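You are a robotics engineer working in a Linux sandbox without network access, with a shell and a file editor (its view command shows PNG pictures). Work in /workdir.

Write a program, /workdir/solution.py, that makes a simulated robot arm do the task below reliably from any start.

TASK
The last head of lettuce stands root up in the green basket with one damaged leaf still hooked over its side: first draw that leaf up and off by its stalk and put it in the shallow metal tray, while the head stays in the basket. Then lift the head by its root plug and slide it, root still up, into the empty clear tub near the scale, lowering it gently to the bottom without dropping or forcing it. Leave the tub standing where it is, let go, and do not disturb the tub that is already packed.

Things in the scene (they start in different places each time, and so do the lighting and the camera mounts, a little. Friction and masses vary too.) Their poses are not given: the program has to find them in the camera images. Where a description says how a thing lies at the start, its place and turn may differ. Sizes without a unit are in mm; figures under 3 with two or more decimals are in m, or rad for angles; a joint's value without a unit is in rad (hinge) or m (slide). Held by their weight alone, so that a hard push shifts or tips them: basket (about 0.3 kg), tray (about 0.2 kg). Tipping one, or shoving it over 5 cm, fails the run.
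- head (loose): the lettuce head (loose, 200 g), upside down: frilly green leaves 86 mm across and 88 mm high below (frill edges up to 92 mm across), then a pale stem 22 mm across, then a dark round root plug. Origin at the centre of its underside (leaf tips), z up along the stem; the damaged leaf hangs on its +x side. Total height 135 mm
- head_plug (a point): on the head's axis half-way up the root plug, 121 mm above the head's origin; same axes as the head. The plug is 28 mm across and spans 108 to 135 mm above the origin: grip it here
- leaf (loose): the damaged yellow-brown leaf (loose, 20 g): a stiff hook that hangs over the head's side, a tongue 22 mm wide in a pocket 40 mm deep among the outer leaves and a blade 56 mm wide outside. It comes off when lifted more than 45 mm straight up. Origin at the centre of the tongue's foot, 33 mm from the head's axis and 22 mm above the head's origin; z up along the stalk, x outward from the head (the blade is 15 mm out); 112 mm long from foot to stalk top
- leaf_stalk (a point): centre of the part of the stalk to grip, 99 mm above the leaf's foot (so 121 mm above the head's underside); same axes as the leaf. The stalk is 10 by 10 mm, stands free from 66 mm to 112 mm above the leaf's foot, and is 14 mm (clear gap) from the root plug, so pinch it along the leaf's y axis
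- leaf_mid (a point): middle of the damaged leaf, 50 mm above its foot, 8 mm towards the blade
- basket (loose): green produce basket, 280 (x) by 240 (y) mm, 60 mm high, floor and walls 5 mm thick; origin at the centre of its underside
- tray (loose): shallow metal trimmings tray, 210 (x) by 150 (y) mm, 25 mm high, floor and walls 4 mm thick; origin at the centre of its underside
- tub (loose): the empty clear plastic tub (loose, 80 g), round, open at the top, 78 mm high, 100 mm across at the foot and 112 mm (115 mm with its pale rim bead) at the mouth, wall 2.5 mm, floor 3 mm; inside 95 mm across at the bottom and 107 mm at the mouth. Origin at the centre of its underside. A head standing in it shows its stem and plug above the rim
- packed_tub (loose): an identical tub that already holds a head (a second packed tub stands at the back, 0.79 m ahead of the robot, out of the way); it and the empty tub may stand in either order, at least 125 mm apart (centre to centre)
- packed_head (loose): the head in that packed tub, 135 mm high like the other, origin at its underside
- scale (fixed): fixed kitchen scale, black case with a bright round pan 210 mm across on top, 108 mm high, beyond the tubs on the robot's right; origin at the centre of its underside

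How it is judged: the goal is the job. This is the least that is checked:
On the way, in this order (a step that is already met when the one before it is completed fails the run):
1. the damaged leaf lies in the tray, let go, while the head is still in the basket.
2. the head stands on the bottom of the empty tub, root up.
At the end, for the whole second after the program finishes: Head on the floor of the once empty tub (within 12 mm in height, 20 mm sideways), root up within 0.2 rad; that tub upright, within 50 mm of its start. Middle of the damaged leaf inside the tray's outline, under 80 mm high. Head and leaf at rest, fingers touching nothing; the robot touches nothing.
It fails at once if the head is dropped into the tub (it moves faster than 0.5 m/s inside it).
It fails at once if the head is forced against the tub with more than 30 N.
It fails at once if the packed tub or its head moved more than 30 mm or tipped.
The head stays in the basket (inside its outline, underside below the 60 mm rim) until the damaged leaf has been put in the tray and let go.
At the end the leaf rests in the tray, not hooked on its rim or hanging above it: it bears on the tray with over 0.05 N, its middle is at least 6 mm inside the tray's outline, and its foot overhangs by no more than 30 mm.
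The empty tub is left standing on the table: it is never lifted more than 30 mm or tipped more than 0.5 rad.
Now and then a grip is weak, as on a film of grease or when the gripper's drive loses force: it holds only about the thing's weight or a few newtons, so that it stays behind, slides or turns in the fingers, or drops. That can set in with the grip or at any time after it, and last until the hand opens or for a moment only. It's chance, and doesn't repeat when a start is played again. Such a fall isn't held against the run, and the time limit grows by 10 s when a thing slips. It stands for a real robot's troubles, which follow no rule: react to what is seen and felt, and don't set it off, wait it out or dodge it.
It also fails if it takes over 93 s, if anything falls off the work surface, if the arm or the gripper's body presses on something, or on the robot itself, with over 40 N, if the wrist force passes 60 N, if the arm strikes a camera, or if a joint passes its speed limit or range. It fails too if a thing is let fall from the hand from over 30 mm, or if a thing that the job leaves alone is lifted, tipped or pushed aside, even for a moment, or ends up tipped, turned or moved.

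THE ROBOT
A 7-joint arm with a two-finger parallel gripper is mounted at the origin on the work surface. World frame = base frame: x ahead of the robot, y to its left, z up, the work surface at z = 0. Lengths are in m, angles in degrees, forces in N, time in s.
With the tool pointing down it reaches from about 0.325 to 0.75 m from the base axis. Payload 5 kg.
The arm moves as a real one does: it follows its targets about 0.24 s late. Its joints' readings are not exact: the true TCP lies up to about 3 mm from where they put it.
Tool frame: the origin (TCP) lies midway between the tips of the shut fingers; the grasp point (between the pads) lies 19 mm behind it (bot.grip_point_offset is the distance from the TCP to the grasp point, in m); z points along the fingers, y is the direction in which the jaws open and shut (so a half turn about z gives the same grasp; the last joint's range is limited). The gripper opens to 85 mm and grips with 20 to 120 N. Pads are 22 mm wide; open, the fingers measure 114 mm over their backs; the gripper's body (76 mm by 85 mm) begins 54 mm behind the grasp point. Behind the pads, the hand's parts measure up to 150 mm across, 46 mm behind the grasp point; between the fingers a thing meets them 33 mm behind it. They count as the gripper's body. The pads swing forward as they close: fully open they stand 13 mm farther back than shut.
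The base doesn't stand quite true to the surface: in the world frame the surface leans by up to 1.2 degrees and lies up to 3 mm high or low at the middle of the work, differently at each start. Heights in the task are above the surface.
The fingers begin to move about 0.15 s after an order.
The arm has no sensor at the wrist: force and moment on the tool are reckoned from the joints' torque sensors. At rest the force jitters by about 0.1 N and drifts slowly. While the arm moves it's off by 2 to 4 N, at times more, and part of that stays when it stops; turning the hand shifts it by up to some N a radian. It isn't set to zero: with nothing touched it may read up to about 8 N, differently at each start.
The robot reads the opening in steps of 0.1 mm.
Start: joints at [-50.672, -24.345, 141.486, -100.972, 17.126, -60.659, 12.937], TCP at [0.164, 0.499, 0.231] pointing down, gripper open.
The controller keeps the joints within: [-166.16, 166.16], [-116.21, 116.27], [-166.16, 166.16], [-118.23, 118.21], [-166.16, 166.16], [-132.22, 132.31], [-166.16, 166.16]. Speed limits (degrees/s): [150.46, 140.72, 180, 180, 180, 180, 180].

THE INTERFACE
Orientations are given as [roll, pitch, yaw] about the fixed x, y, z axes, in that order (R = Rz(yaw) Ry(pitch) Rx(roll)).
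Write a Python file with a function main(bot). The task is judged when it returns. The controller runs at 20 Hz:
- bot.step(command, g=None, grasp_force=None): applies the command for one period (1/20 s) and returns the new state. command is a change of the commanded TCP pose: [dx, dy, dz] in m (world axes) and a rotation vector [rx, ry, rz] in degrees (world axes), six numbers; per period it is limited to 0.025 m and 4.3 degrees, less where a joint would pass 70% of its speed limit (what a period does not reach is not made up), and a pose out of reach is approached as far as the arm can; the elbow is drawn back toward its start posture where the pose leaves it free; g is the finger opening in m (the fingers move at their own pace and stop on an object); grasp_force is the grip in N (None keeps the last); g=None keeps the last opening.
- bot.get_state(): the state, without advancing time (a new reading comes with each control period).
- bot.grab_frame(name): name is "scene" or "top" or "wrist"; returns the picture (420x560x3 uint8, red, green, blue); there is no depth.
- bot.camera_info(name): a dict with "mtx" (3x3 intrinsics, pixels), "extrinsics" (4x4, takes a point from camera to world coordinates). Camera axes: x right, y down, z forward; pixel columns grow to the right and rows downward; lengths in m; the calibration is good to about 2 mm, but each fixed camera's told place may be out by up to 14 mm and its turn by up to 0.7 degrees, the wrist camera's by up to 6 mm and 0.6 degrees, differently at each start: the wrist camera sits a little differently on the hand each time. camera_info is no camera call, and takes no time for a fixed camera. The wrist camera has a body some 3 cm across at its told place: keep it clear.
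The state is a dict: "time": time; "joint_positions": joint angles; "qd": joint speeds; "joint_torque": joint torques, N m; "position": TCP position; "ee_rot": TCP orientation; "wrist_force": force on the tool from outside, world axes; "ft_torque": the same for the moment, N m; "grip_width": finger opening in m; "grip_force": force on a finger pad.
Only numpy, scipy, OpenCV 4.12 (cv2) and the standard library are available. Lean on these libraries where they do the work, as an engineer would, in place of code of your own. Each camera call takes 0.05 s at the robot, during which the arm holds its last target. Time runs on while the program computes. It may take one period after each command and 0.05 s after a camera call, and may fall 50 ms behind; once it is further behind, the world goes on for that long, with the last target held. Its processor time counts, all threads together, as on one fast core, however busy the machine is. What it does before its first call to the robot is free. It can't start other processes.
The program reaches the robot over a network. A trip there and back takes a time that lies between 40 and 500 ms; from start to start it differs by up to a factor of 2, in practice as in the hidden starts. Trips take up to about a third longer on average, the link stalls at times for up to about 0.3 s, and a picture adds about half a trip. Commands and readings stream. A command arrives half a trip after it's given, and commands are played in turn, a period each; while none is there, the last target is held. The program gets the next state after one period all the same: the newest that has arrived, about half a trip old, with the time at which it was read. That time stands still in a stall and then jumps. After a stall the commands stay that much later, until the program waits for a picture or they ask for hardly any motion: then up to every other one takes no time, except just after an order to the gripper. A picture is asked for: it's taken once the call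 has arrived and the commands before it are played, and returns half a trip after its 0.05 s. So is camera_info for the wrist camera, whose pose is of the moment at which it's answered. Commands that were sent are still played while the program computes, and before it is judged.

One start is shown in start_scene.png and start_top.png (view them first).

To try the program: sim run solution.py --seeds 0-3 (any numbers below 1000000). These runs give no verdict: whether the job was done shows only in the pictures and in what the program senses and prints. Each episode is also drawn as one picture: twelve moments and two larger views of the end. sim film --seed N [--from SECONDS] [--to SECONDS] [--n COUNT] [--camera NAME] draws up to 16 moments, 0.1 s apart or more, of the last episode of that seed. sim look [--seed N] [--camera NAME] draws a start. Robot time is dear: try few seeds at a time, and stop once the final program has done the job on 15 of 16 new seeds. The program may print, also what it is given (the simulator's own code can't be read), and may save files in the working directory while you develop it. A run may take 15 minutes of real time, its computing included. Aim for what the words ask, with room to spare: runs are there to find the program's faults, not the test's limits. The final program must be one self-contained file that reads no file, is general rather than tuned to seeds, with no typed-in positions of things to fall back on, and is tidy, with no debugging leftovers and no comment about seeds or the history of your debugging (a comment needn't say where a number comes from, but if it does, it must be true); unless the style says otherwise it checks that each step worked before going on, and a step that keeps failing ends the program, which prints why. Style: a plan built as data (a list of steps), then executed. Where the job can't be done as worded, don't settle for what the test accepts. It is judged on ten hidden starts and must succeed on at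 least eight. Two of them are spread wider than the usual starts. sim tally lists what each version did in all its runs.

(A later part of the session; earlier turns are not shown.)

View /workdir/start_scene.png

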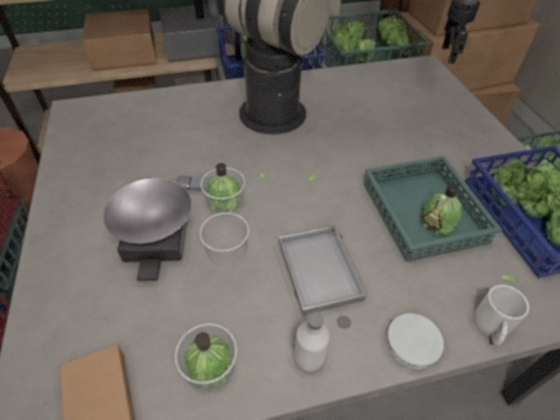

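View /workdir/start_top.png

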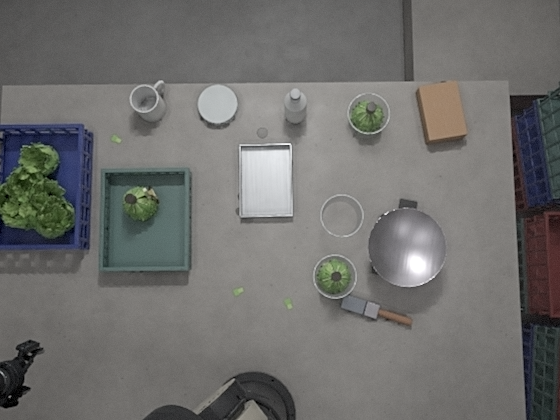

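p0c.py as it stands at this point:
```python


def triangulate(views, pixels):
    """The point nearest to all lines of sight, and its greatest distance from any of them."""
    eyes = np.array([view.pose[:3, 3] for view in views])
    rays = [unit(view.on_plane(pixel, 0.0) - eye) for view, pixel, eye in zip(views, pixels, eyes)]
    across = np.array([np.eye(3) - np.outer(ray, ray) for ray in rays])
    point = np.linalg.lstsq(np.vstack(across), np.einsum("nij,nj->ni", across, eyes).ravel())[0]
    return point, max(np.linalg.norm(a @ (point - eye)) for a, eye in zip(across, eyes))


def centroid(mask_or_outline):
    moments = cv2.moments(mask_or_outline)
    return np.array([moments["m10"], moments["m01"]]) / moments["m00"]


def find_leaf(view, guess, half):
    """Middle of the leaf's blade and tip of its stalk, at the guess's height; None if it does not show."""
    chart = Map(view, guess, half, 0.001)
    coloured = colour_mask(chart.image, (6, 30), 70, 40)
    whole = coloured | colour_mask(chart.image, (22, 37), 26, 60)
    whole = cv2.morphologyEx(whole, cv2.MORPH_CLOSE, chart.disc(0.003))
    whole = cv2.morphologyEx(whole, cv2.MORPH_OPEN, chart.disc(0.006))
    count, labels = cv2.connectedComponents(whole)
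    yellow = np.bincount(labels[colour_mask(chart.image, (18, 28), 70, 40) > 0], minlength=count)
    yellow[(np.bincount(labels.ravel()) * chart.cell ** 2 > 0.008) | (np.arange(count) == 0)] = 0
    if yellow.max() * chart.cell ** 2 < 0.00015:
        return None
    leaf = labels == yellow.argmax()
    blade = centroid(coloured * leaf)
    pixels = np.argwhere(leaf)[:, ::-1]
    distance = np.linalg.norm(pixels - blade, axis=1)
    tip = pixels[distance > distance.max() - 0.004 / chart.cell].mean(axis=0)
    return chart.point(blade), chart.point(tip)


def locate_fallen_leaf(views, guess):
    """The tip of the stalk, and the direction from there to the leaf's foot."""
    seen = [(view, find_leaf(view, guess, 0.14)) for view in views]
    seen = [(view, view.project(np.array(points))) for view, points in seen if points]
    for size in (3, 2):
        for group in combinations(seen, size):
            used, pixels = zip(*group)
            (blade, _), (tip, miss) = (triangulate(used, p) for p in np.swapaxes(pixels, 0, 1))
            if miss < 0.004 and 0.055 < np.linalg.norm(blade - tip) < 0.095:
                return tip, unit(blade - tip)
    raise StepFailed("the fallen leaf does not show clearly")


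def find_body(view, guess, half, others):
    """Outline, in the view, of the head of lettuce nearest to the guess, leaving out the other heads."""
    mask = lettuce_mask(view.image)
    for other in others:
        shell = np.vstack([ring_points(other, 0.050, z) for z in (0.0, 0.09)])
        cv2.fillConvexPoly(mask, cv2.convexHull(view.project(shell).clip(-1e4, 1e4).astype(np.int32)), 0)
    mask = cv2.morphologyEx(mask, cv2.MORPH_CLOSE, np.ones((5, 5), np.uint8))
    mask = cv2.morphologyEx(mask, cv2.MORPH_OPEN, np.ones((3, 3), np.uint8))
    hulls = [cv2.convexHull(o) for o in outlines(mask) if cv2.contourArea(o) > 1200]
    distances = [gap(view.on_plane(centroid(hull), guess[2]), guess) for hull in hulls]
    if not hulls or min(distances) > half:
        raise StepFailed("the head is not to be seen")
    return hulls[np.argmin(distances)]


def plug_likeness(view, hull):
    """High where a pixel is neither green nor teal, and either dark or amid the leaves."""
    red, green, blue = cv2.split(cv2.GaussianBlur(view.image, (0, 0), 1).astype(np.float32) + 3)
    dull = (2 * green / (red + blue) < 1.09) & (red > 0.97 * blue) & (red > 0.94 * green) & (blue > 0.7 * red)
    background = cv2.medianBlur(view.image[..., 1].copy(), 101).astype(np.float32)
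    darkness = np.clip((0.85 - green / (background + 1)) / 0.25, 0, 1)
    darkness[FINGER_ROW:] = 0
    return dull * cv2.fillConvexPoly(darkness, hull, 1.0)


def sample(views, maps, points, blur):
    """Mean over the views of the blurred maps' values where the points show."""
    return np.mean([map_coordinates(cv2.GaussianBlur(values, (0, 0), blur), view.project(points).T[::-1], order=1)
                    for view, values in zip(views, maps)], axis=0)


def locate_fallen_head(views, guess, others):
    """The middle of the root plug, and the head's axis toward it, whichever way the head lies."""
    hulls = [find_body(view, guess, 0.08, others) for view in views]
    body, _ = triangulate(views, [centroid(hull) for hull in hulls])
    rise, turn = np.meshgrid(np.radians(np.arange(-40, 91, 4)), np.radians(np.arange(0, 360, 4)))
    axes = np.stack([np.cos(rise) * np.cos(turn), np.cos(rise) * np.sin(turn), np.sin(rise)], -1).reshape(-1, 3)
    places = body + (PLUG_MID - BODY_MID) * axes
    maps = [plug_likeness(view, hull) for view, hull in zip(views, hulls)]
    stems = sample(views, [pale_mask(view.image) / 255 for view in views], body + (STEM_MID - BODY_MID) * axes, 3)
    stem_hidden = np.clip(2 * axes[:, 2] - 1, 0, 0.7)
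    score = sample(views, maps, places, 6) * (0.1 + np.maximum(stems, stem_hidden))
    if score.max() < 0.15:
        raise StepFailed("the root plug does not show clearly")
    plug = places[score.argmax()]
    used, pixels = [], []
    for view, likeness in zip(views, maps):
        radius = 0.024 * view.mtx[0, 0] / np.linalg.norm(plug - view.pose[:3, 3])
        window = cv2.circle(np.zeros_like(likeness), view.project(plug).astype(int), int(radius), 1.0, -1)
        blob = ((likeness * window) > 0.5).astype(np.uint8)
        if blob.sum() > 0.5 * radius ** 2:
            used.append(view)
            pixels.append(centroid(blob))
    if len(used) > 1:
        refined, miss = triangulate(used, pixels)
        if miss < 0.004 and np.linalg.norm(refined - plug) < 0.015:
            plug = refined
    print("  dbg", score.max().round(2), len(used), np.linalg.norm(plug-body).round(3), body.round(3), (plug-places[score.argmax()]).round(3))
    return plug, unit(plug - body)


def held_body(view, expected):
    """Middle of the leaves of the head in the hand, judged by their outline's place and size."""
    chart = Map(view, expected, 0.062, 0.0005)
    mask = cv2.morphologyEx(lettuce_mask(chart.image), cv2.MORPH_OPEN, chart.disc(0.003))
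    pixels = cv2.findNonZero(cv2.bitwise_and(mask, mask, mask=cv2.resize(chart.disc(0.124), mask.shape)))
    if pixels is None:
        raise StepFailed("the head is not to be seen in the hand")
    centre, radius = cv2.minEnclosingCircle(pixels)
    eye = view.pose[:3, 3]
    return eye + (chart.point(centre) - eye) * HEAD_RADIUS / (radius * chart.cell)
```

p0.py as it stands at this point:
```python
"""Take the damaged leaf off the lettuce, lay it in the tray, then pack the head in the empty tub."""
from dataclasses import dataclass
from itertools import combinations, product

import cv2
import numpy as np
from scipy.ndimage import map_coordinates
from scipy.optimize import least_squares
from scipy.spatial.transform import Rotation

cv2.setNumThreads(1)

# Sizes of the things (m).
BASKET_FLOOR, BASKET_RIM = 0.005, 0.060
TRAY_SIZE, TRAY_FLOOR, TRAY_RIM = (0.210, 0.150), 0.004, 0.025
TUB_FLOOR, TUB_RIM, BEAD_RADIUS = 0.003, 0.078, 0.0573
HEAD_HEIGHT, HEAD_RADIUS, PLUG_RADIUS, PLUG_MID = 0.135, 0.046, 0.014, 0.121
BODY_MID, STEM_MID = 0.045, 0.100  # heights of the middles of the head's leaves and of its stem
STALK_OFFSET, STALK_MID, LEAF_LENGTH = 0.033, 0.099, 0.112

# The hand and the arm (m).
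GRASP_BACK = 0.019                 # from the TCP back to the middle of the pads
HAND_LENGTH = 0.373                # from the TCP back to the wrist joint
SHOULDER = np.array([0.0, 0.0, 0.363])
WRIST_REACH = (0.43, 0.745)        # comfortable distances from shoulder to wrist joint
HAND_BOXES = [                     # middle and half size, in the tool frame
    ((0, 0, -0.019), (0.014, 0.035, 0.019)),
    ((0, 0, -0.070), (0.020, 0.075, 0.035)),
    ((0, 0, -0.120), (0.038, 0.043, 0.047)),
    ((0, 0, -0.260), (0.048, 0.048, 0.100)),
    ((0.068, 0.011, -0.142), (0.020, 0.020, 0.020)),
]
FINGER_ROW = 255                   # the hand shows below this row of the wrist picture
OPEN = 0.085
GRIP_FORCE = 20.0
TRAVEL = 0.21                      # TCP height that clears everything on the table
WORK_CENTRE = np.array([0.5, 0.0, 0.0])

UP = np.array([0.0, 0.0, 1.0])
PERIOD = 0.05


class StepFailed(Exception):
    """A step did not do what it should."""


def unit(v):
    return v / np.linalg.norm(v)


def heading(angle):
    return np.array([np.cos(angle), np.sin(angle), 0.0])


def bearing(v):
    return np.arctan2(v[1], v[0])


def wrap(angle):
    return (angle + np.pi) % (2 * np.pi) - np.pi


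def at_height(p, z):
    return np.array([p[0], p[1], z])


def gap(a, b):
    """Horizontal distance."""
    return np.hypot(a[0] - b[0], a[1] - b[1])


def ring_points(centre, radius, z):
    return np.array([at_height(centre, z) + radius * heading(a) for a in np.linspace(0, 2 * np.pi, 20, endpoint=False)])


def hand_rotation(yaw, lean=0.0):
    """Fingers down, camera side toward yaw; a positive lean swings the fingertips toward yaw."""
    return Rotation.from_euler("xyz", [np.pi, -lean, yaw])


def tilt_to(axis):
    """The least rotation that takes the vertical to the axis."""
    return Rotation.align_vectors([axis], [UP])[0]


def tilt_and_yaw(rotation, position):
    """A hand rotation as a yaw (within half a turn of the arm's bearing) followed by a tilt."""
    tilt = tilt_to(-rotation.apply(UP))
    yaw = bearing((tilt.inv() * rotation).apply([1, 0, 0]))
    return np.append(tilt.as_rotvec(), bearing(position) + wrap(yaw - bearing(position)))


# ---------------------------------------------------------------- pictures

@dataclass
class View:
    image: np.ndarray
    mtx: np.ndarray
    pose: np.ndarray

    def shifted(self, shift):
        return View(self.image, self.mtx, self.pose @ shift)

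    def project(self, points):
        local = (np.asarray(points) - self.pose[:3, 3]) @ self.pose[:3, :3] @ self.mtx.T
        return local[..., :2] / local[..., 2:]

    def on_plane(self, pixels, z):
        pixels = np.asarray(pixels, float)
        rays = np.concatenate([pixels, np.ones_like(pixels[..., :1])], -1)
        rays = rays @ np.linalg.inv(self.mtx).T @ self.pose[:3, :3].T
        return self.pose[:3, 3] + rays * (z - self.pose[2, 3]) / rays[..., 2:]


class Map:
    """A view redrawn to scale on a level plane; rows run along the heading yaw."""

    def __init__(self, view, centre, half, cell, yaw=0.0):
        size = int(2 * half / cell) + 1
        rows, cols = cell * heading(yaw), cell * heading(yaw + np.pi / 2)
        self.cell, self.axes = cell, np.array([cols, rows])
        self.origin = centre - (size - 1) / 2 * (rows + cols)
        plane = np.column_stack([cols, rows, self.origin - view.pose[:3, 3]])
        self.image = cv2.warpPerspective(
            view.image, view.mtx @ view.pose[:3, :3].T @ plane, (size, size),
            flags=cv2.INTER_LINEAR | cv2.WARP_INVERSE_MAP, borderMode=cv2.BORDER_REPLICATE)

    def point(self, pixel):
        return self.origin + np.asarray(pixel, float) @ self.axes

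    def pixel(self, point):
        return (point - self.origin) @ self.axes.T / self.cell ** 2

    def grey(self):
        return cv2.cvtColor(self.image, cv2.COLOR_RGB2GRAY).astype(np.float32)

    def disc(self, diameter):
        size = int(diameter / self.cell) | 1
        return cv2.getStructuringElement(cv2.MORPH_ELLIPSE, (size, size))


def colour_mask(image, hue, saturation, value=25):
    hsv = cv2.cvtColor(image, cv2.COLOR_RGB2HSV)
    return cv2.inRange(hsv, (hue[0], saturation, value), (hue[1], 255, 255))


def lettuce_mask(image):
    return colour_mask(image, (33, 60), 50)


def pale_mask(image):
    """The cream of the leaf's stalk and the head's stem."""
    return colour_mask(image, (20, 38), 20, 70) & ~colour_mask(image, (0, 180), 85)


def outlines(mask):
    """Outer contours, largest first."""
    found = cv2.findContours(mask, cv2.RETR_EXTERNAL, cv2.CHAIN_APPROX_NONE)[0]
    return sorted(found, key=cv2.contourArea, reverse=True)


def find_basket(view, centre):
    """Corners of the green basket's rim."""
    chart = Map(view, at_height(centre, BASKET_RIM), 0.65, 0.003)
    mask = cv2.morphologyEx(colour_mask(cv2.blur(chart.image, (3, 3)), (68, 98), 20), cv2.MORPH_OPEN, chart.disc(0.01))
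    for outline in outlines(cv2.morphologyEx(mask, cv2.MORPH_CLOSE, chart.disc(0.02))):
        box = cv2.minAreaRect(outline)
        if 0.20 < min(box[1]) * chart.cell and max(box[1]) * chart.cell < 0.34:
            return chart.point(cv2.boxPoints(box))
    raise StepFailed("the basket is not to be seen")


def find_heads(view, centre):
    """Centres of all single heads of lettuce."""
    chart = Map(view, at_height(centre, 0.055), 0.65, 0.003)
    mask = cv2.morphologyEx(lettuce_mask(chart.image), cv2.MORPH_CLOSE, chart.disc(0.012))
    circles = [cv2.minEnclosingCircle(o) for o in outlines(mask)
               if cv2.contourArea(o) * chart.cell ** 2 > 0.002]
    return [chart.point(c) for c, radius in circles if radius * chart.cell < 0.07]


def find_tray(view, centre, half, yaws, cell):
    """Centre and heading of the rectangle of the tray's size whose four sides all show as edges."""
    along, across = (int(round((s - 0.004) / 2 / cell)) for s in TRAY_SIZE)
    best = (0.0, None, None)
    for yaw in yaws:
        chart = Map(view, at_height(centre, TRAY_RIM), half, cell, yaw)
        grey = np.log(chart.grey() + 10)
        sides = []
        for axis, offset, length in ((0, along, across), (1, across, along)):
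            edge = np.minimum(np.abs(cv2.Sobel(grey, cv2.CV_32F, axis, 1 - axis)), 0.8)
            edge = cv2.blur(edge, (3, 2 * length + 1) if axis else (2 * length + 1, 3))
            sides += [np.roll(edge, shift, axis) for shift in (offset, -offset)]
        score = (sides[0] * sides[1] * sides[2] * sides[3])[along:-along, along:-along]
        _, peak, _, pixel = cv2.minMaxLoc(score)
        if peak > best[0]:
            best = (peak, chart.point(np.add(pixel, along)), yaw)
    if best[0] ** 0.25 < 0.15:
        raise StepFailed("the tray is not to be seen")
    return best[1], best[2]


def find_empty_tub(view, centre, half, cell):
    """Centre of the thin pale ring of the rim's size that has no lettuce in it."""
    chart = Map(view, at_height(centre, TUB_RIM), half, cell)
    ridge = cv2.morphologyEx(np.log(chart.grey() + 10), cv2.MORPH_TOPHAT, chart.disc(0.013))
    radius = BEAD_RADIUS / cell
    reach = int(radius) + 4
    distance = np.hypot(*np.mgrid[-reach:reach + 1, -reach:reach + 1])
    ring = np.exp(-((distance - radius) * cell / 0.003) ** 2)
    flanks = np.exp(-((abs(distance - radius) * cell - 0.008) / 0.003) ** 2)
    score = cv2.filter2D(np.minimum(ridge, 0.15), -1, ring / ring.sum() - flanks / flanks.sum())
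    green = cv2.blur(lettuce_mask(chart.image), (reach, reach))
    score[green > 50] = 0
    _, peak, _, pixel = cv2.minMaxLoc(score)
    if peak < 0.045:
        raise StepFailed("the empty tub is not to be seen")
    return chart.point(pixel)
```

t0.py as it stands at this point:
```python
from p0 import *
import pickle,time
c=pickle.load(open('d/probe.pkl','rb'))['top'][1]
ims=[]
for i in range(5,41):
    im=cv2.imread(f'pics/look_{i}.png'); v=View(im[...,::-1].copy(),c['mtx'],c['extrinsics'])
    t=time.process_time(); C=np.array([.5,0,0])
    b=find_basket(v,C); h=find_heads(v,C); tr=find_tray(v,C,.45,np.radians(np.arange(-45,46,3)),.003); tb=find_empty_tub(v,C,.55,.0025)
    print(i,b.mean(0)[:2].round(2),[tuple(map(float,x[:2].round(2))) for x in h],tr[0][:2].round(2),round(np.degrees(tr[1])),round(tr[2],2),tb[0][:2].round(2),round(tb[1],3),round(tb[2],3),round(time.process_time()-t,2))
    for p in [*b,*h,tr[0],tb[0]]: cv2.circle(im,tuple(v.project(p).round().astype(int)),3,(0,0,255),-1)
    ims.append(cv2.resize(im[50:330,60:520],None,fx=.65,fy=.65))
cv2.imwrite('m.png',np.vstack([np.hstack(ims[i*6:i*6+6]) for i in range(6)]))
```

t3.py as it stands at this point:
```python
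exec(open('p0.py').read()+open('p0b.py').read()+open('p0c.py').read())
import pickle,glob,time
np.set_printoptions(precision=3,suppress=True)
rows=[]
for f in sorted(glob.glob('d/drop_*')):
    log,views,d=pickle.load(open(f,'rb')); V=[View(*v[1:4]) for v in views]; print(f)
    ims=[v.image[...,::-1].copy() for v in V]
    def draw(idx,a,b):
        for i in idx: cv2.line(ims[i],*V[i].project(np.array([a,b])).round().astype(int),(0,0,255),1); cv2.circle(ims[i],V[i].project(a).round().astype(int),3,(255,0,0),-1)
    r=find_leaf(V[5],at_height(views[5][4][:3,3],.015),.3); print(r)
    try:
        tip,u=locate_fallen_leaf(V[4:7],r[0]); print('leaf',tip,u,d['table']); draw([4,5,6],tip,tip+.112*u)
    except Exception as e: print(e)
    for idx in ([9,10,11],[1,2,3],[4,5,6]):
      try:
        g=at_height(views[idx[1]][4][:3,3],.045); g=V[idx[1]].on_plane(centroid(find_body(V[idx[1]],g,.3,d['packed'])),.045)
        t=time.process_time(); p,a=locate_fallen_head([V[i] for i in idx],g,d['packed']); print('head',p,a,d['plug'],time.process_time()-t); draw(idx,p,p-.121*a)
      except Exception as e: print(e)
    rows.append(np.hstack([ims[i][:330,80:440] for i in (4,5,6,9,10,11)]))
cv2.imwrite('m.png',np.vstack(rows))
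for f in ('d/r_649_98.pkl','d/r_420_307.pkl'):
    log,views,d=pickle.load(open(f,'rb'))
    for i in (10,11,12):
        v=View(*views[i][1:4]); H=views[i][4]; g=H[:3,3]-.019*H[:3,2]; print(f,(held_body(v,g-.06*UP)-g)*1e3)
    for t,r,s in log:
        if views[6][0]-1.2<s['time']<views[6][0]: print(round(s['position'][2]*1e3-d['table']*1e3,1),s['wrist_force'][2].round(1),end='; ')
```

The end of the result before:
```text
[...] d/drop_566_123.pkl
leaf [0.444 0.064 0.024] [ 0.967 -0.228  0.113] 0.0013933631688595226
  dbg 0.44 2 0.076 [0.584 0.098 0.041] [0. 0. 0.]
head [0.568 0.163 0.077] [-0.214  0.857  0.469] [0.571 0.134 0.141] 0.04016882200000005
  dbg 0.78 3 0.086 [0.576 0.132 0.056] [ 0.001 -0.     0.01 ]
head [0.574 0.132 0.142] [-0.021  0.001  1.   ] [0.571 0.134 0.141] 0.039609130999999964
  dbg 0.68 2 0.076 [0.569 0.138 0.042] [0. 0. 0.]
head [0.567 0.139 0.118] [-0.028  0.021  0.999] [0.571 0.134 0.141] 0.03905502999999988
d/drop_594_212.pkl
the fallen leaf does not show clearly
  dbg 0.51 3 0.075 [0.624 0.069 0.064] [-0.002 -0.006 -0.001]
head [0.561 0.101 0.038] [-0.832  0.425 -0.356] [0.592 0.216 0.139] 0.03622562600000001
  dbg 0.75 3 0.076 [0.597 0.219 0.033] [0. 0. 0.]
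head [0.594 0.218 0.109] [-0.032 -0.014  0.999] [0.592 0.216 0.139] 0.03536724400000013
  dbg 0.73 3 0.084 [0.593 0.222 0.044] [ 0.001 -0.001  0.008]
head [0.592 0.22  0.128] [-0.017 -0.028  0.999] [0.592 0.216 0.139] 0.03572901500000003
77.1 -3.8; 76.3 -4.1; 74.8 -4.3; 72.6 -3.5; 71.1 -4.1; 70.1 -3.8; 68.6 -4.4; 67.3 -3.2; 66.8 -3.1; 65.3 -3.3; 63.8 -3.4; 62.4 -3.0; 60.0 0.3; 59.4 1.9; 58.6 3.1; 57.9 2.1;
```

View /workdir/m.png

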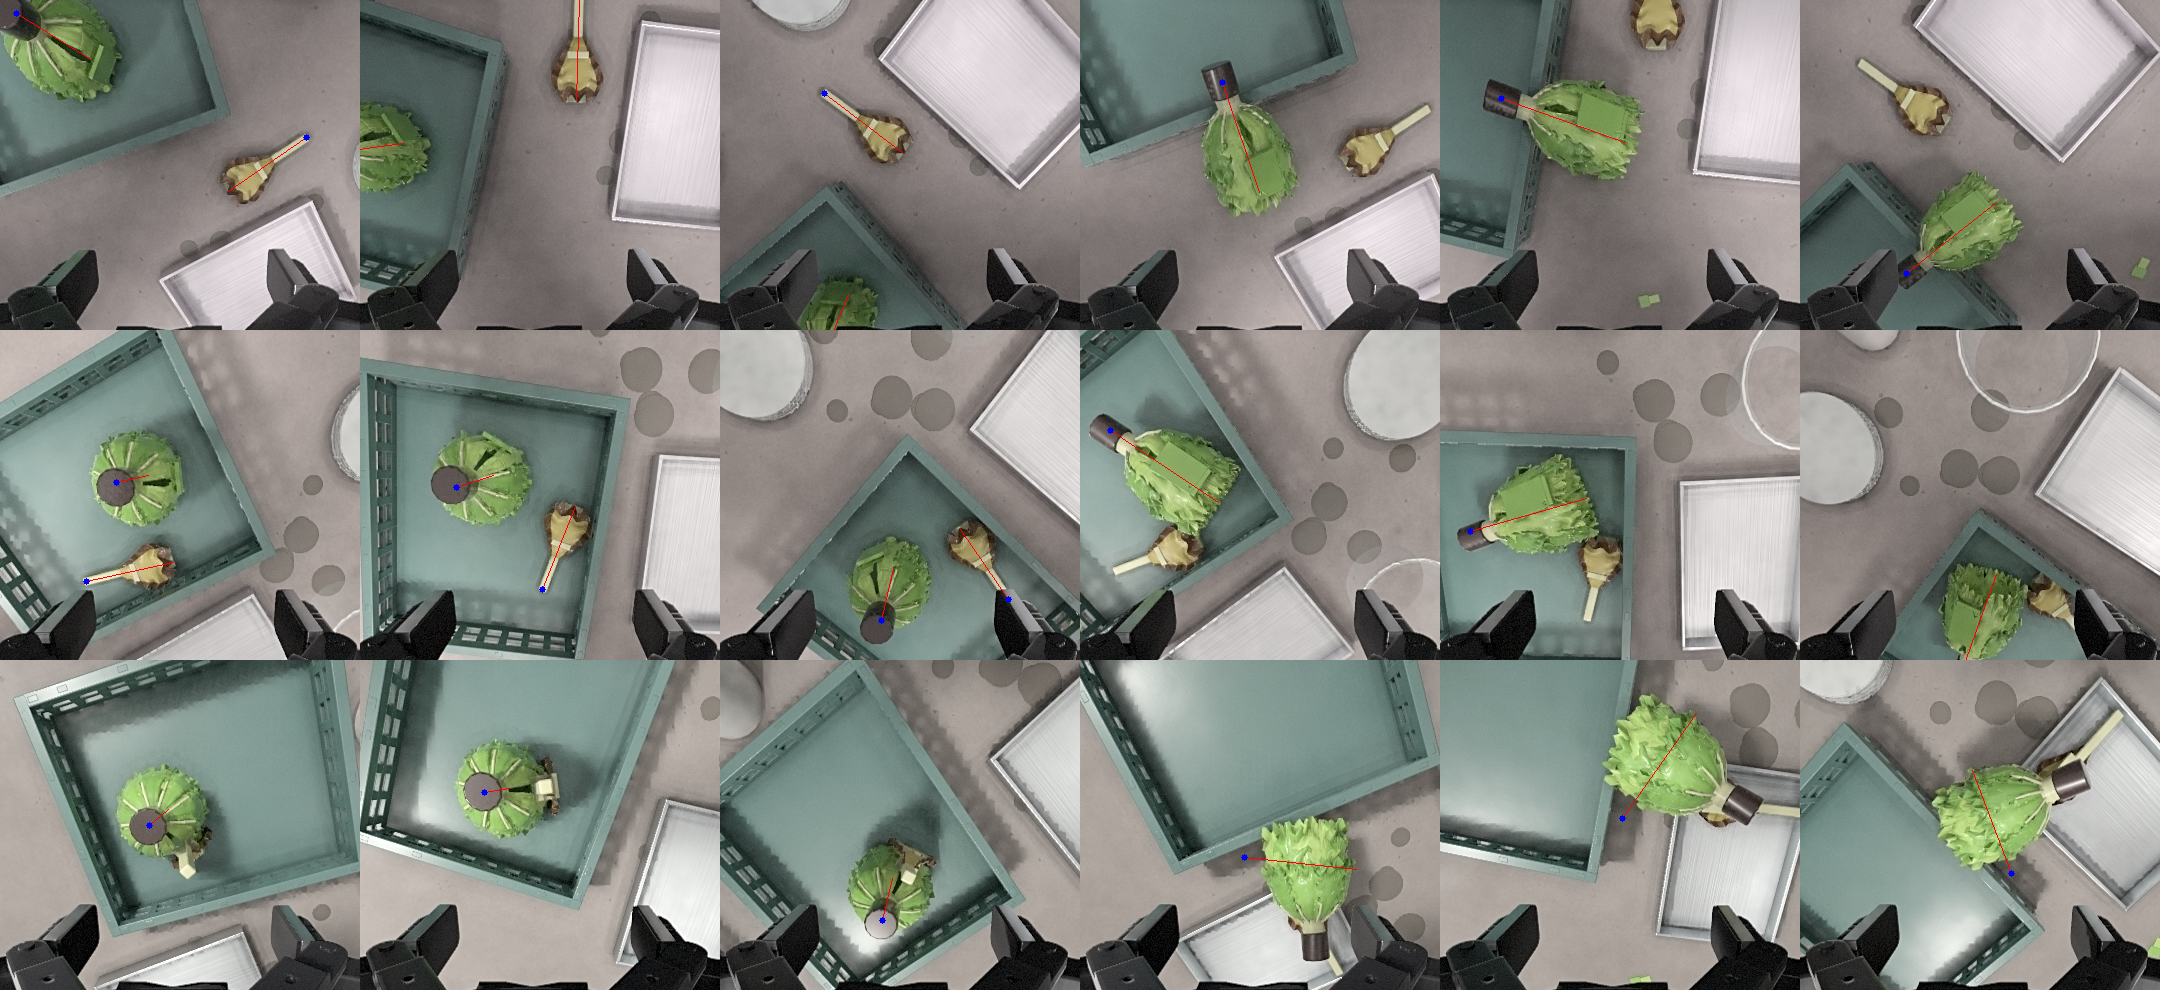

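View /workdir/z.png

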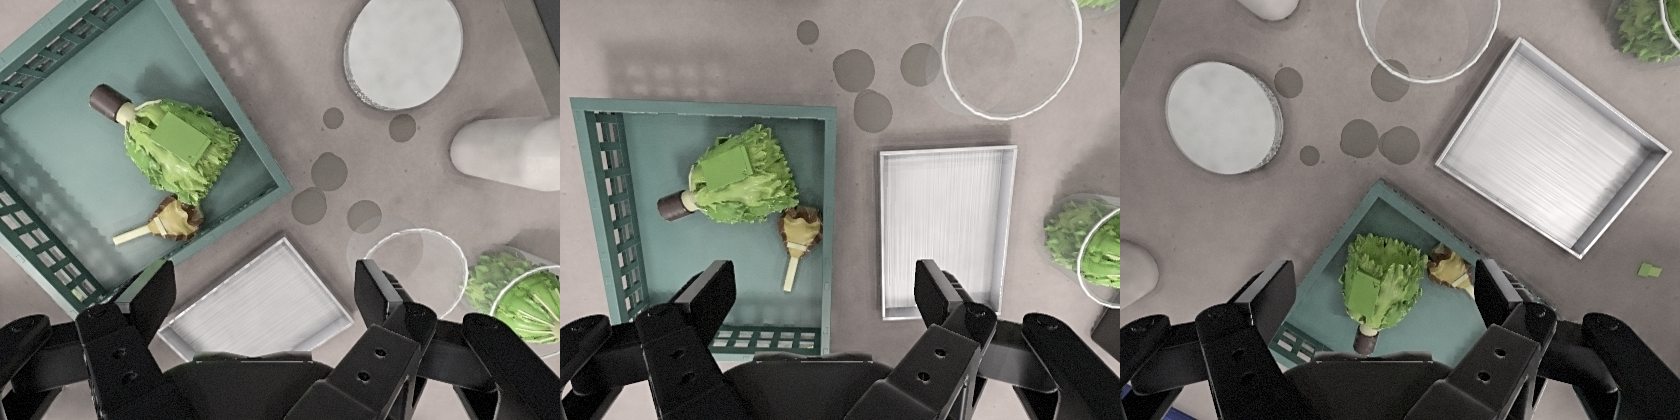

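```bash
cd /workdir; cat > t4.py <<'E'
exec(open('p0.py').read()+open('p0b.py').read()+open('p0c.py').read())
import pickle,glob
rows=[]
for f in sorted(glob.glob('d/drop_*')):
    views=pickle.load(open(f,'rb'))[1]; r=[]
    for i in (9,10):
        im=views[i][1]; top=im[:255].reshape(-1,3)[::7]; hs=cv2.cvtColor(top[None],cv2.COLOR_RGB2HSV)[0]; w=np.median(top[hs[:,1]<25],0); print(w)
        x=cv2.GaussianBlur(im,(0,0),1.2)/w
        red=np.clip((x[...,0]/(x[...,1]+.01)-.9)/.3,0,1)*255; v=np.clip(x[...,1],0,1)*255; y=np.clip((x[...,1]/(x[...,2]+.01)-1)/.4,0,1)*255
        r+=[np.uint8(a)[:330,80:440] for a in (red,v,y)]
    rows.append(np.hstack(r))
cv2.imwrite('m.png',np.vstack(rows))
E
python3 t4.py
```

View /workdir/m.png

```text
[146. 137. 135.]
[165. 156. 154.]
[157. 149. 144.]
[170. 160. 156.]
[170. 163. 156.]
[164. 158. 152.]
```

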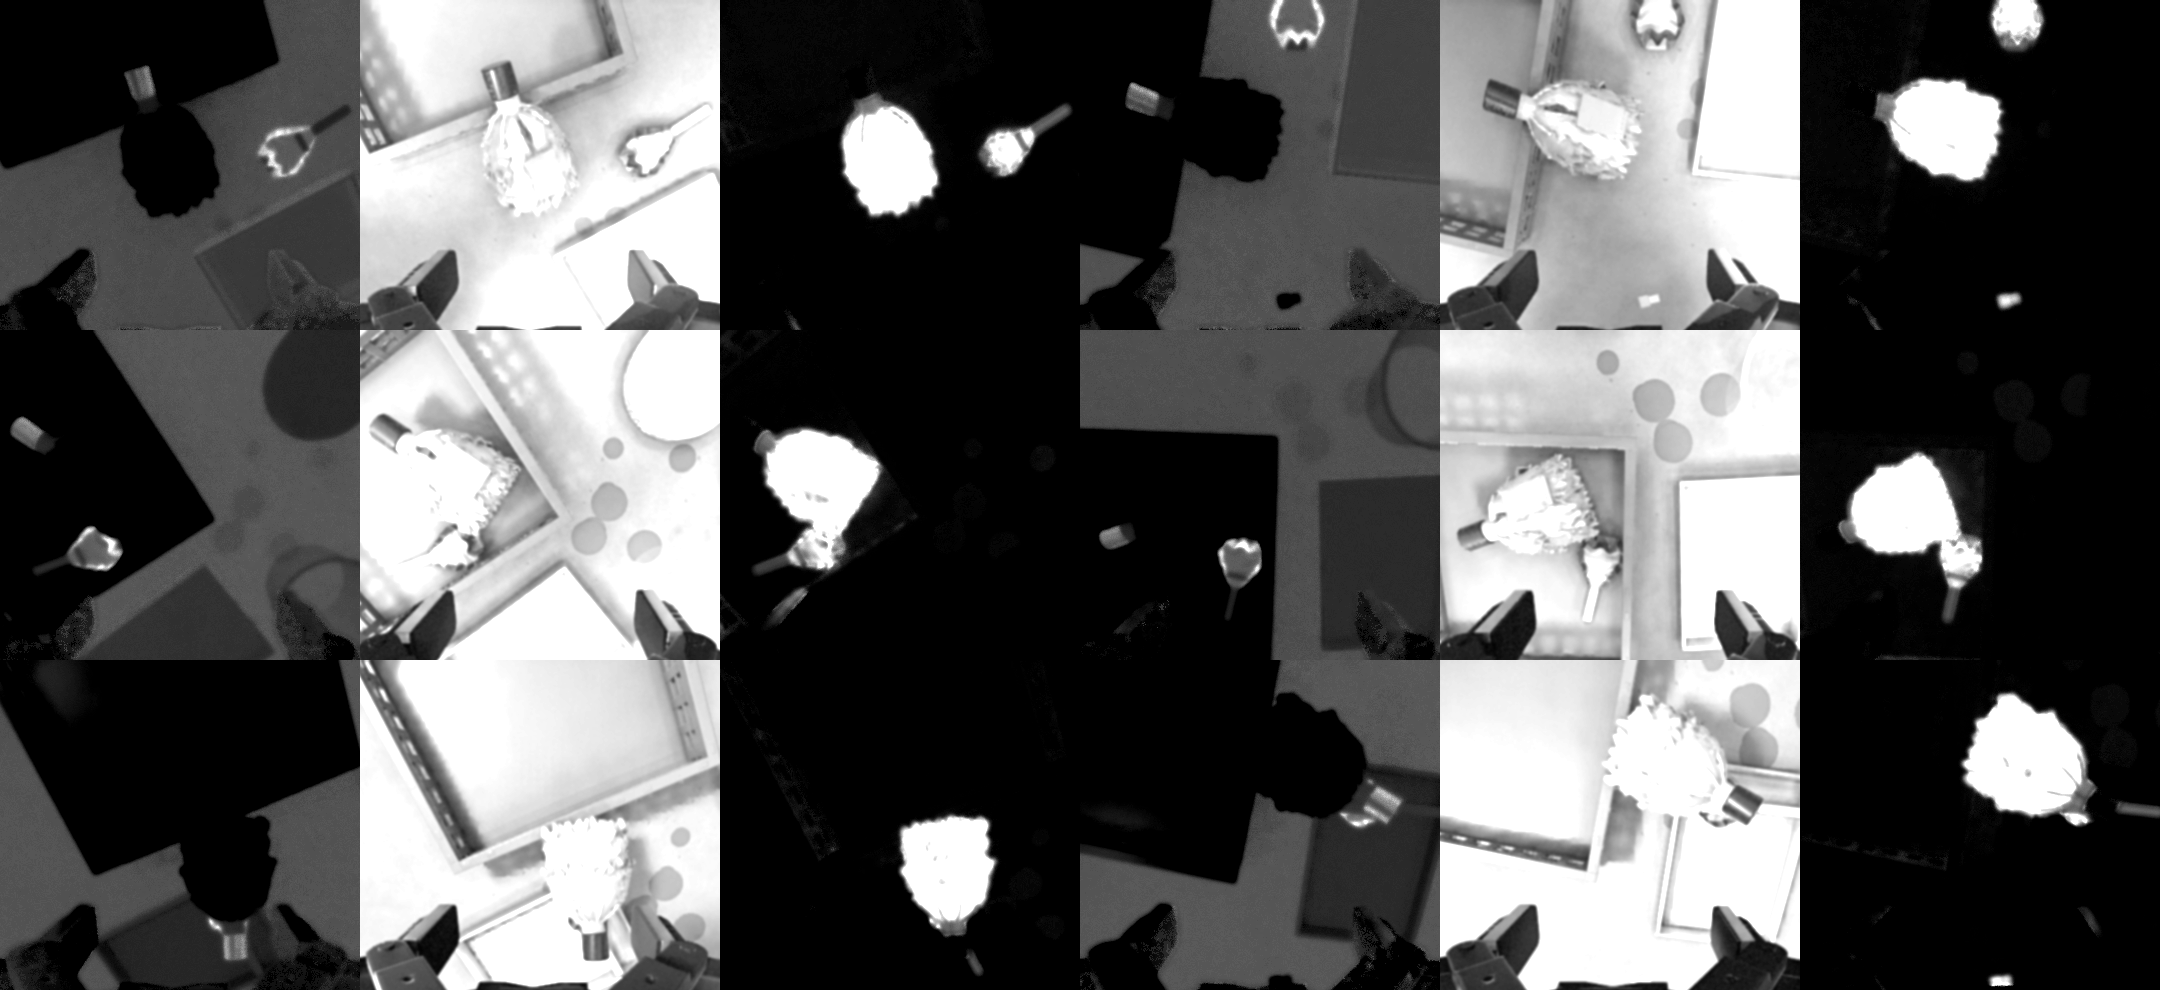

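```bash
cd /workdir; python3 - <<'E'
s=open('p0c.py').read()
a=s.index("def plug_likeness"); b=s.index("    plug = places[score.argmax()]")
s=s[:a]+'''def plug_likeness(view, hull):
    """High where a pixel is neither green, yellow nor teal, and either dark red-brown or amid the leaves."""
    red, green, blue = cv2.split(cv2.GaussianBlur(view.image, (0, 0), 1.2).astype(np.float32) + 1)
    dull = (red > 0.97 * green) & (green < 1.15 * blue) & (green > 0.12 * TABLE_GREY)
    brown = np.clip((red / green - 1.01) / 0.03, 0, 1) * np.clip((0.95 - green / TABLE_GREY) / 0.2, 0, 1)
    return dull * cv2.fillConvexPoly(brown, hull, 1.0)


def locate_fallen_head(views, guess, others):
    """The middle of the root plug, and the head's axis toward it, whichever way the head lies."""
    hulls = [find_body(view, guess, 0.10, others) for view in views]
    body, _ = triangulate(views, [centroid(hull) for hull in hulls])
    offsets = np.mgrid[-0.09:0.09:0.003, -0.09:0.09:0.003, -0.06:0.09:0.003].reshape(3, -1).T
    places = body + offsets[abs(np.linalg.norm(offsets, axis=1) - (PLUG_MID - BODY_MID)) < 0.010]
    maps = [plug_likeness(view, hull) for view, hull in zip(views, hulls)]
    score = np.mean([map_coordinates(cv2.GaussianBlur(likeness, (0, 0), 7), view.project(places).T[::-1], order=1)
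                     for view, likeness in zip(views, maps)], axis=0)
    if score.max() < 0.3:
        raise StepFailed("the root plug does not show clearly")
'''+s[b:]
open('p0c.py','w').write(s)
s=open('p0.py').read()
s=s.replace("FINGER_ROW = 255                   # the hand shows below this row of the wrist picture\n","")
s=s.replace("PERIOD = 0.05","PERIOD = 0.05\nTABLE_GREY = 150                   # pictures are balanced so that the table has this grey")
s=s.replace('''def colour_mask''','''def balanced(image):
    """The picture with the light's tint and strength taken out, going by the grey table."""
    pixels = image[::4, ::4].reshape(-1, 1, 3)
    hsv = cv2.cvtColor(pixels, cv2.COLOR_RGB2HSV)[:, 0]
    grey = pixels[(hsv[:, 1] < 26) & (hsv[:, 2] > 50) & (hsv[:, 2] < 235), 0]
    return cv2.transform(image, np.diag(TABLE_GREY / np.median(grey, axis=0))) if len(grey) > 500 else image


def colour_mask''')
s=s.replace("WRIST_REACH = (0.43, 0.745)  ","WRIST_REACH = (0.505, 0.770)")
s=s.replace('''    return Rotation.align_vectors([axis], [UP])[0]''','''    return Rotation.from_quat([-axis[1], axis[0], 0.0, 1 + axis[2]])''')
open('p0.py','w').write(s)
E
sed -i 's/V=\[View(\*v\[1:4\]) for v in views\]/V=[View(balanced(v[1]),*v[2:4]) for v in views]/; s/v=View(\*views\[i\]\[1:4\])/v=View(balanced(views[i][1]),*views[i][2:4])/' t3.py; python3 t3.py | grep -v '^('
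cat > t0.py <<'E'
exec(open('p0.py').read()+open('p0b.py').read())
import pickle
c=pickle.load(open('d/probe.pkl','rb'))['top'][1]
for i in range(5,41):
    im=cv2.imread(f'pics/look_{i}.png'); v=View(balanced(im[...,::-1].copy()),c['mtx'],c['extrinsics']); C=WORK_CENTRE
    b=find_basket(v,C); h=find_heads(v,C); tr=find_tray(v,C,.45,np.radians(np.arange(-90,90,3)),.003); tb=find_empty_tub(v,C,.55,.0025)
    print(i,b.mean(0)[:2].round(2),gap(b[0],b[1]).round(2),gap(b[1],b[2]).round(2),len(h),tr[0][:2].round(2),round(np.degrees(tr[1])),tb[:2].round(2),end=' | ')
E
python3 t0.py
```

View /workdir/m.png

```text
d/drop_549_288.pkl
the fallen leaf does not show clearly
  dbg 0.47 1 0.075 [0.548 0.15  0.056] [0. 0. 0.]
head [0.563 0.216 0.089] [0.199 0.877 0.438] [0.557 0.294 0.133] 0.028002213000000054
  dbg 0.93 3 0.083 [0.561 0.293 0.047] [0.    0.    0.002]
head [0.558 0.297 0.13 ] [-0.034  0.039  0.999] [0.557 0.294 0.133] 0.02758008200000006
  dbg 0.62 2 0.085 [0.554 0.305 0.021] [0. 0. 0.]
head [0.548 0.317 0.105] [-0.071  0.141  0.987] [0.557 0.294 0.133] 0.02644218899999995
d/drop_566_123.pkl
the fallen leaf does not show clearly
  dbg 0.58 3 0.079 [0.582 0.101 0.035] [ 0.001 -0.002  0.004]
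head [0.559 0.172 0.062] [-0.286  0.892  0.35 ] [0.571 0.134 0.141] 0.028021191999999973
  dbg 0.95 3 0.085 [0.576 0.131 0.055] [0.001 0.    0.001]
head [0.574 0.132 0.141] [-0.028  0.004  1.   ] [0.571 0.134 0.141] 0.027919401999999982
  dbg 0.88 3 0.095 [0.569 0.137 0.044] [ 0.002 -0.002  0.011]
head [0.572 0.135 0.14 ] [ 0.024 -0.024  0.999] [0.571 0.134 0.141] 0.02853790600000017
d/drop_594_212.pkl
None
'NoneType' object is not subscriptable
  dbg 0.71 3 0.082 [0.624 0.068 0.064] [-0.001  0.003  0.005]
head [ 0.595 -0.003  0.092] [-0.344 -0.871  0.35 ] [0.592 0.216 0.139] 0.028065503999999963
  dbg 0.93 3 0.092 [0.597 0.219 0.033] [0.001 0.001 0.008]
head [0.595 0.217 0.126] [-0.019 -0.019  1.   ] [0.592 0.216 0.139] 0.02761413299999993
  dbg 0.84 2 0.087 [0.594 0.22  0.048] [ 0.001 -0.001  0.012]
head [0.593 0.219 0.136] [-0.018 -0.01   1.   ] [0.592 0.216 0.139] 0.026778442000000124
d/r_649_98.pkl [  0.917  -0.199 -67.086]
d/r_649_98.pkl [  0.225  -0.547 -66.856]
d/r_649_98.pkl [  0.036  -0.182 -68.389]
76.0 1.1; 74.3 2.0; 72.8 2.3; 71.5 2.4; 69.9 2.1; 68.0 3.2; 66.5 2.4; 64.9 2.2; 63.4 0.8; 62.0 1.8; 60.9 2.5; 59.8 1.6; 58.9 1.6; 58.5 1.7; d/r_420_307.pkl [ -0.224  -0.922 -68.384]
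d/r_420_307.pkl [ -0.662  -0.75  -70.07 ]
d/r_420_307.pkl [ -0.906  -0.59  -68.699]
77.1 -3.8; 76.3 -4.1; 74.8 -4.3; 72.6 -3.5; 71.1 -4.1; 70.1 -3.8; 68.6 -4.4; 67.3 -3.2; 66.8 -3.1; 65.3 -3.3; 63.8 -3.4; 62.4 -3.0; 60.0 0.3; 59.4 1.9; 58.6 3.1; 57.9 2.1; 
5 [0.55 0.28] 0.29 0.26 3 [ 0.63 -0.06] 3 [ 0.52 -0.36] | 6 [0.66 0.22] 0.29 0.26 3 [ 0.55 -0.04] 3 [ 0.61 -0.25] | 7 [0.52 0.13] 0.29 0.25 3 [ 0.52 -0.13] 3 [ 0.7  -0.15] | 8 [0.58 0.12] 0.29 0.25 3 [ 0.47 -0.15] -3 [ 0.39 -0.32] | 9 [0.48 0.26] 0.26 0.29 3 [0.53 0.03] 0 [ 0.55 -0.32] | 10 [0.59 0.18] 0.25 0.29 3 [ 0.51 -0.07] 6 [ 0.67 -0.2 ] | 11 [0.65 0.14] 0.29 0.25 3 [ 0.54 -0.09] 3 [ 0.62 -0.26] | 12 [0.61 0.21] 0.28 0.25 3 [ 0.42 -0.14] -3 [ 0.34 -0.31] | 13 [0.61 0.21] 0.29 0.25 3 [ 0.52 -0.08] -3 [ 0.68 -0.23] | 14 [0.52 0.25] 0.28 0.25 3 [ 0.58 -0.08] 3 [ 0.56 -0.25] | 15 [0.53 0.14] 0.25 0.29 3 [ 0.46 -0.12] -3 [ 0.62 -0.28] | 16 [0.66 0.24] 0.29 0.25 3 [ 0.65 -0.02] -6 [ 0.53 -0.19] | 17 [0.49 0.18] 0.28 0.25 3 [ 0.57 -0.15] 6 [ 0.37 -0.33] | 18 [0.62 0.22] 0.29 0.26 3 [ 0.59 -0.06] 0 [ 0.6  -0.23] | 19 [0.45 0.12] 0.29 0.25 3 [ 0.69 -0.13] 3 [ 0.6  -0.33] | 20 [0.51 0.26] 0.29 0.26 3 [ 0.47 -0.  ] 3 [ 0.46 -0.17] | 21 [0.49 0.14] 0.25 0.28 3 [ 0.6  -0.09] -6 [ 0.58 -0.27] | 22 [0.59 0.15] 0.29 0.25 3 [ 0.42 -0.12] 3 [ 0.61 -0.23] | 23 [0.56 0.21] 0.26 0.29 3 [ 0.47 -0.09] -3 [ 0.36 -0.31] | 24 [0.48 0.26] 0.29 0.25 3 [ 0.65 -0.01] -3 [ 0.6  -0.23] | 25 [0.48 0.12] 0.29 0.25 3 [ 0.42 -0.13] 3 [ 0.66 -0.24] | 26 [0.49 0.3 ] 0.29 0.26 3 [ 0.58 -0.04] -3 [ 0.52 -0.24] | 27 [0.61 0.26] 0.25 0.29 3 [ 0.46 -0.02] -6 [ 0.63 -0.14] | 28 [0.51 0.13] 0.29 0.25 3 [ 0.5  -0.14] -3 [ 0.68 -0.23] | 29 [0.46 0.28] 0.29 0.26 3 [0.49 0.03] 3 [ 0.58 -0.23] | 30 [0.44 0.22] 0.29 0.25 3 [ 0.43 -0.08] 3 [ 0.34 -0.31] | 31 [0.47 0.22] 0.25 0.29 3 [ 0.45 -0.03] 0 [ 0.58 -0.2 ] | 32 [0.51 0.21] 0.29 0.25 3 [ 0.6  -0.12] -3 [ 0.4  -0.26] | 33 [0.63 0.21] 0.29 0.26 3 [ 0.65 -0.14] -3 [ 0.46 -0.17] | 34 [0.46 0.13] 0.29 0.25 3 [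 0.53 -0.1 ] -6 [ 0.39 -0.26] | 35 [0.53 0.17] 0.25 0.29 3 [ 0.48 -0.06] 3 [ 0.62 -0.28] | 36 [0.48 0.23] 0.26 0.29 3 [ 0.64 -0.04] 6 [ 0.6  -0.21] | 37 [0.51 0.31] 0.29 0.26 3 [ 0.43 -0.09] -3 [ 0.56 -0.29] | 38 [0.62 0.29] 0.26 0.29 3 [ 0.57 -0.15] 3 [ 0.52 -0.38] | 39 [0.5  0.14] 0.25 0.28 3 [ 0.51 -0.08] -3 [ 0.41 -0.29] | 40 [0.59 0.2 ] 0.29 0.25 3 [ 0.64 -0.04] -3 [ 0.52 -0.25] |
```

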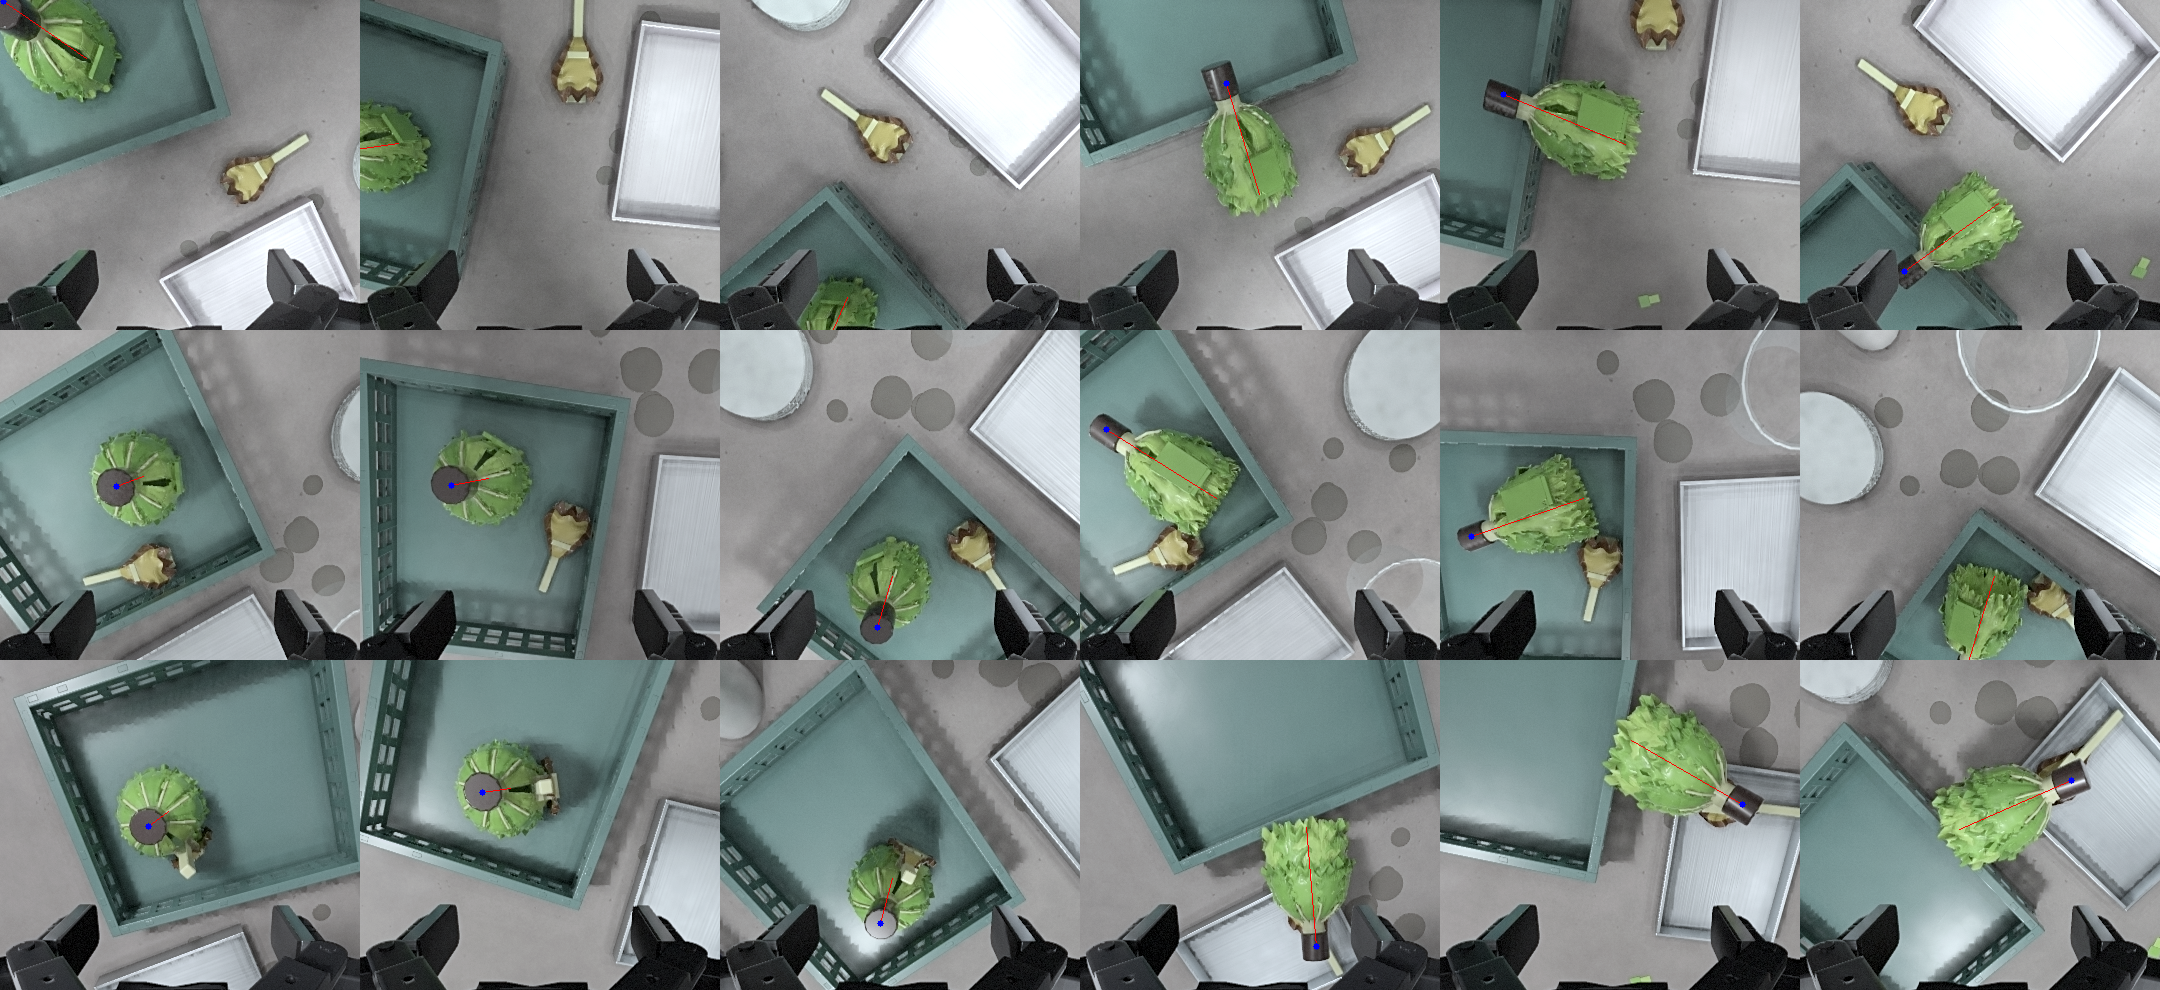

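```bash
cd /workdir; cat > t5.py <<'E'
exec(open('p0.py').read()+open('p0b.py').read()+open('p0c.py').read())
import pickle,glob
def st(n,x): print(n,len(x),np.percentile(x,[3,50,97],axis=0).T.ravel().astype(int),end='  ')
for f in sorted(glob.glob('d/drop_*')+glob.glob('d/r_*')):
    log,views,d=pickle.load(open(f,'rb'))
    if len(views)<4: continue
    V=[View(*v[1:4]) for v in views[1:4]]
    if 'stalk' not in d: continue
    px=[]
    for v in V:
        h=cv2.cvtColor(balanced(v.image),cv2.COLOR_RGB2HSV); x,y=v.project(d['stalk']-.004*UP).astype(int); px.append(h[y-2:y+3,x-2:x+3].reshape(-1,3))
    st('stalk',np.vstack(px)); m=cv2.erode(lettuce_mask(v.image),np.ones((3,3)))>0; st('green',h[m])
    if len(views)>7:
      v=View(*views[5 if 'drop' in f else 7][1:4]); h=cv2.cvtColor(balanced(v.image),cv2.COLOR_RGB2HSV); m=cv2.erode(colour_mask(v.image,(18,28),70),np.ones((3,3)))>0
      if m.any(): st('blade',h[m])
    print()
E
python3 t5.py
```

```text
stalk 75 [ 39  40  41  36  38  45 169 187 231]  green 9590 [ 43  47  56  61 101 167  72 145 203]  blade 1142 [ 25  28  29  64  87 100 124 169 186]  
stalk 75 [ 38  40  43  33  38  51 144 174 205]  green 5296 [ 42  47  55  57 101 150  72 140 186]  blade 936 [ 22  27  28  65  85 116  81 144 158]  
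stalk 75 [ 33  41  57  21  32  86  96 202 231]  green 6251 [ 42  47  58  56 101 155  75 130 207]  blade 10 [19 22 27 70 86 96 50 57 62]  
stalk 75 [ 33  37  40  35  41  46 179 189 215]  green 5620 [ 40  46  55  64 100 174  55 147 200]  blade 969 [ 24  27  28  74  94 108 140 182 195]  
stalk 75 [ 34  36  37  29  32  36 208 214 239]  green 5985 [ 39  46  53  53  95 135  84 163 224]  blade 195 [ 21  25  27  67  89 139  74 129 188]  
stalk 75 [ 31  34  40  25  32  44 152 198 222]  green 8039 [ 40  45  53  56  95 163  66 138 216]  blade 1084 [ 21  25  25  67  84  95 139 176 189]  
stalk 75 [ 33  36  54  24  33  43 118 197 221]  green 5778 [ 39  46  53  54  98 126  76 119 193]  blade 1171 [ 22  26  27  69  89 106 145 179 194]
```

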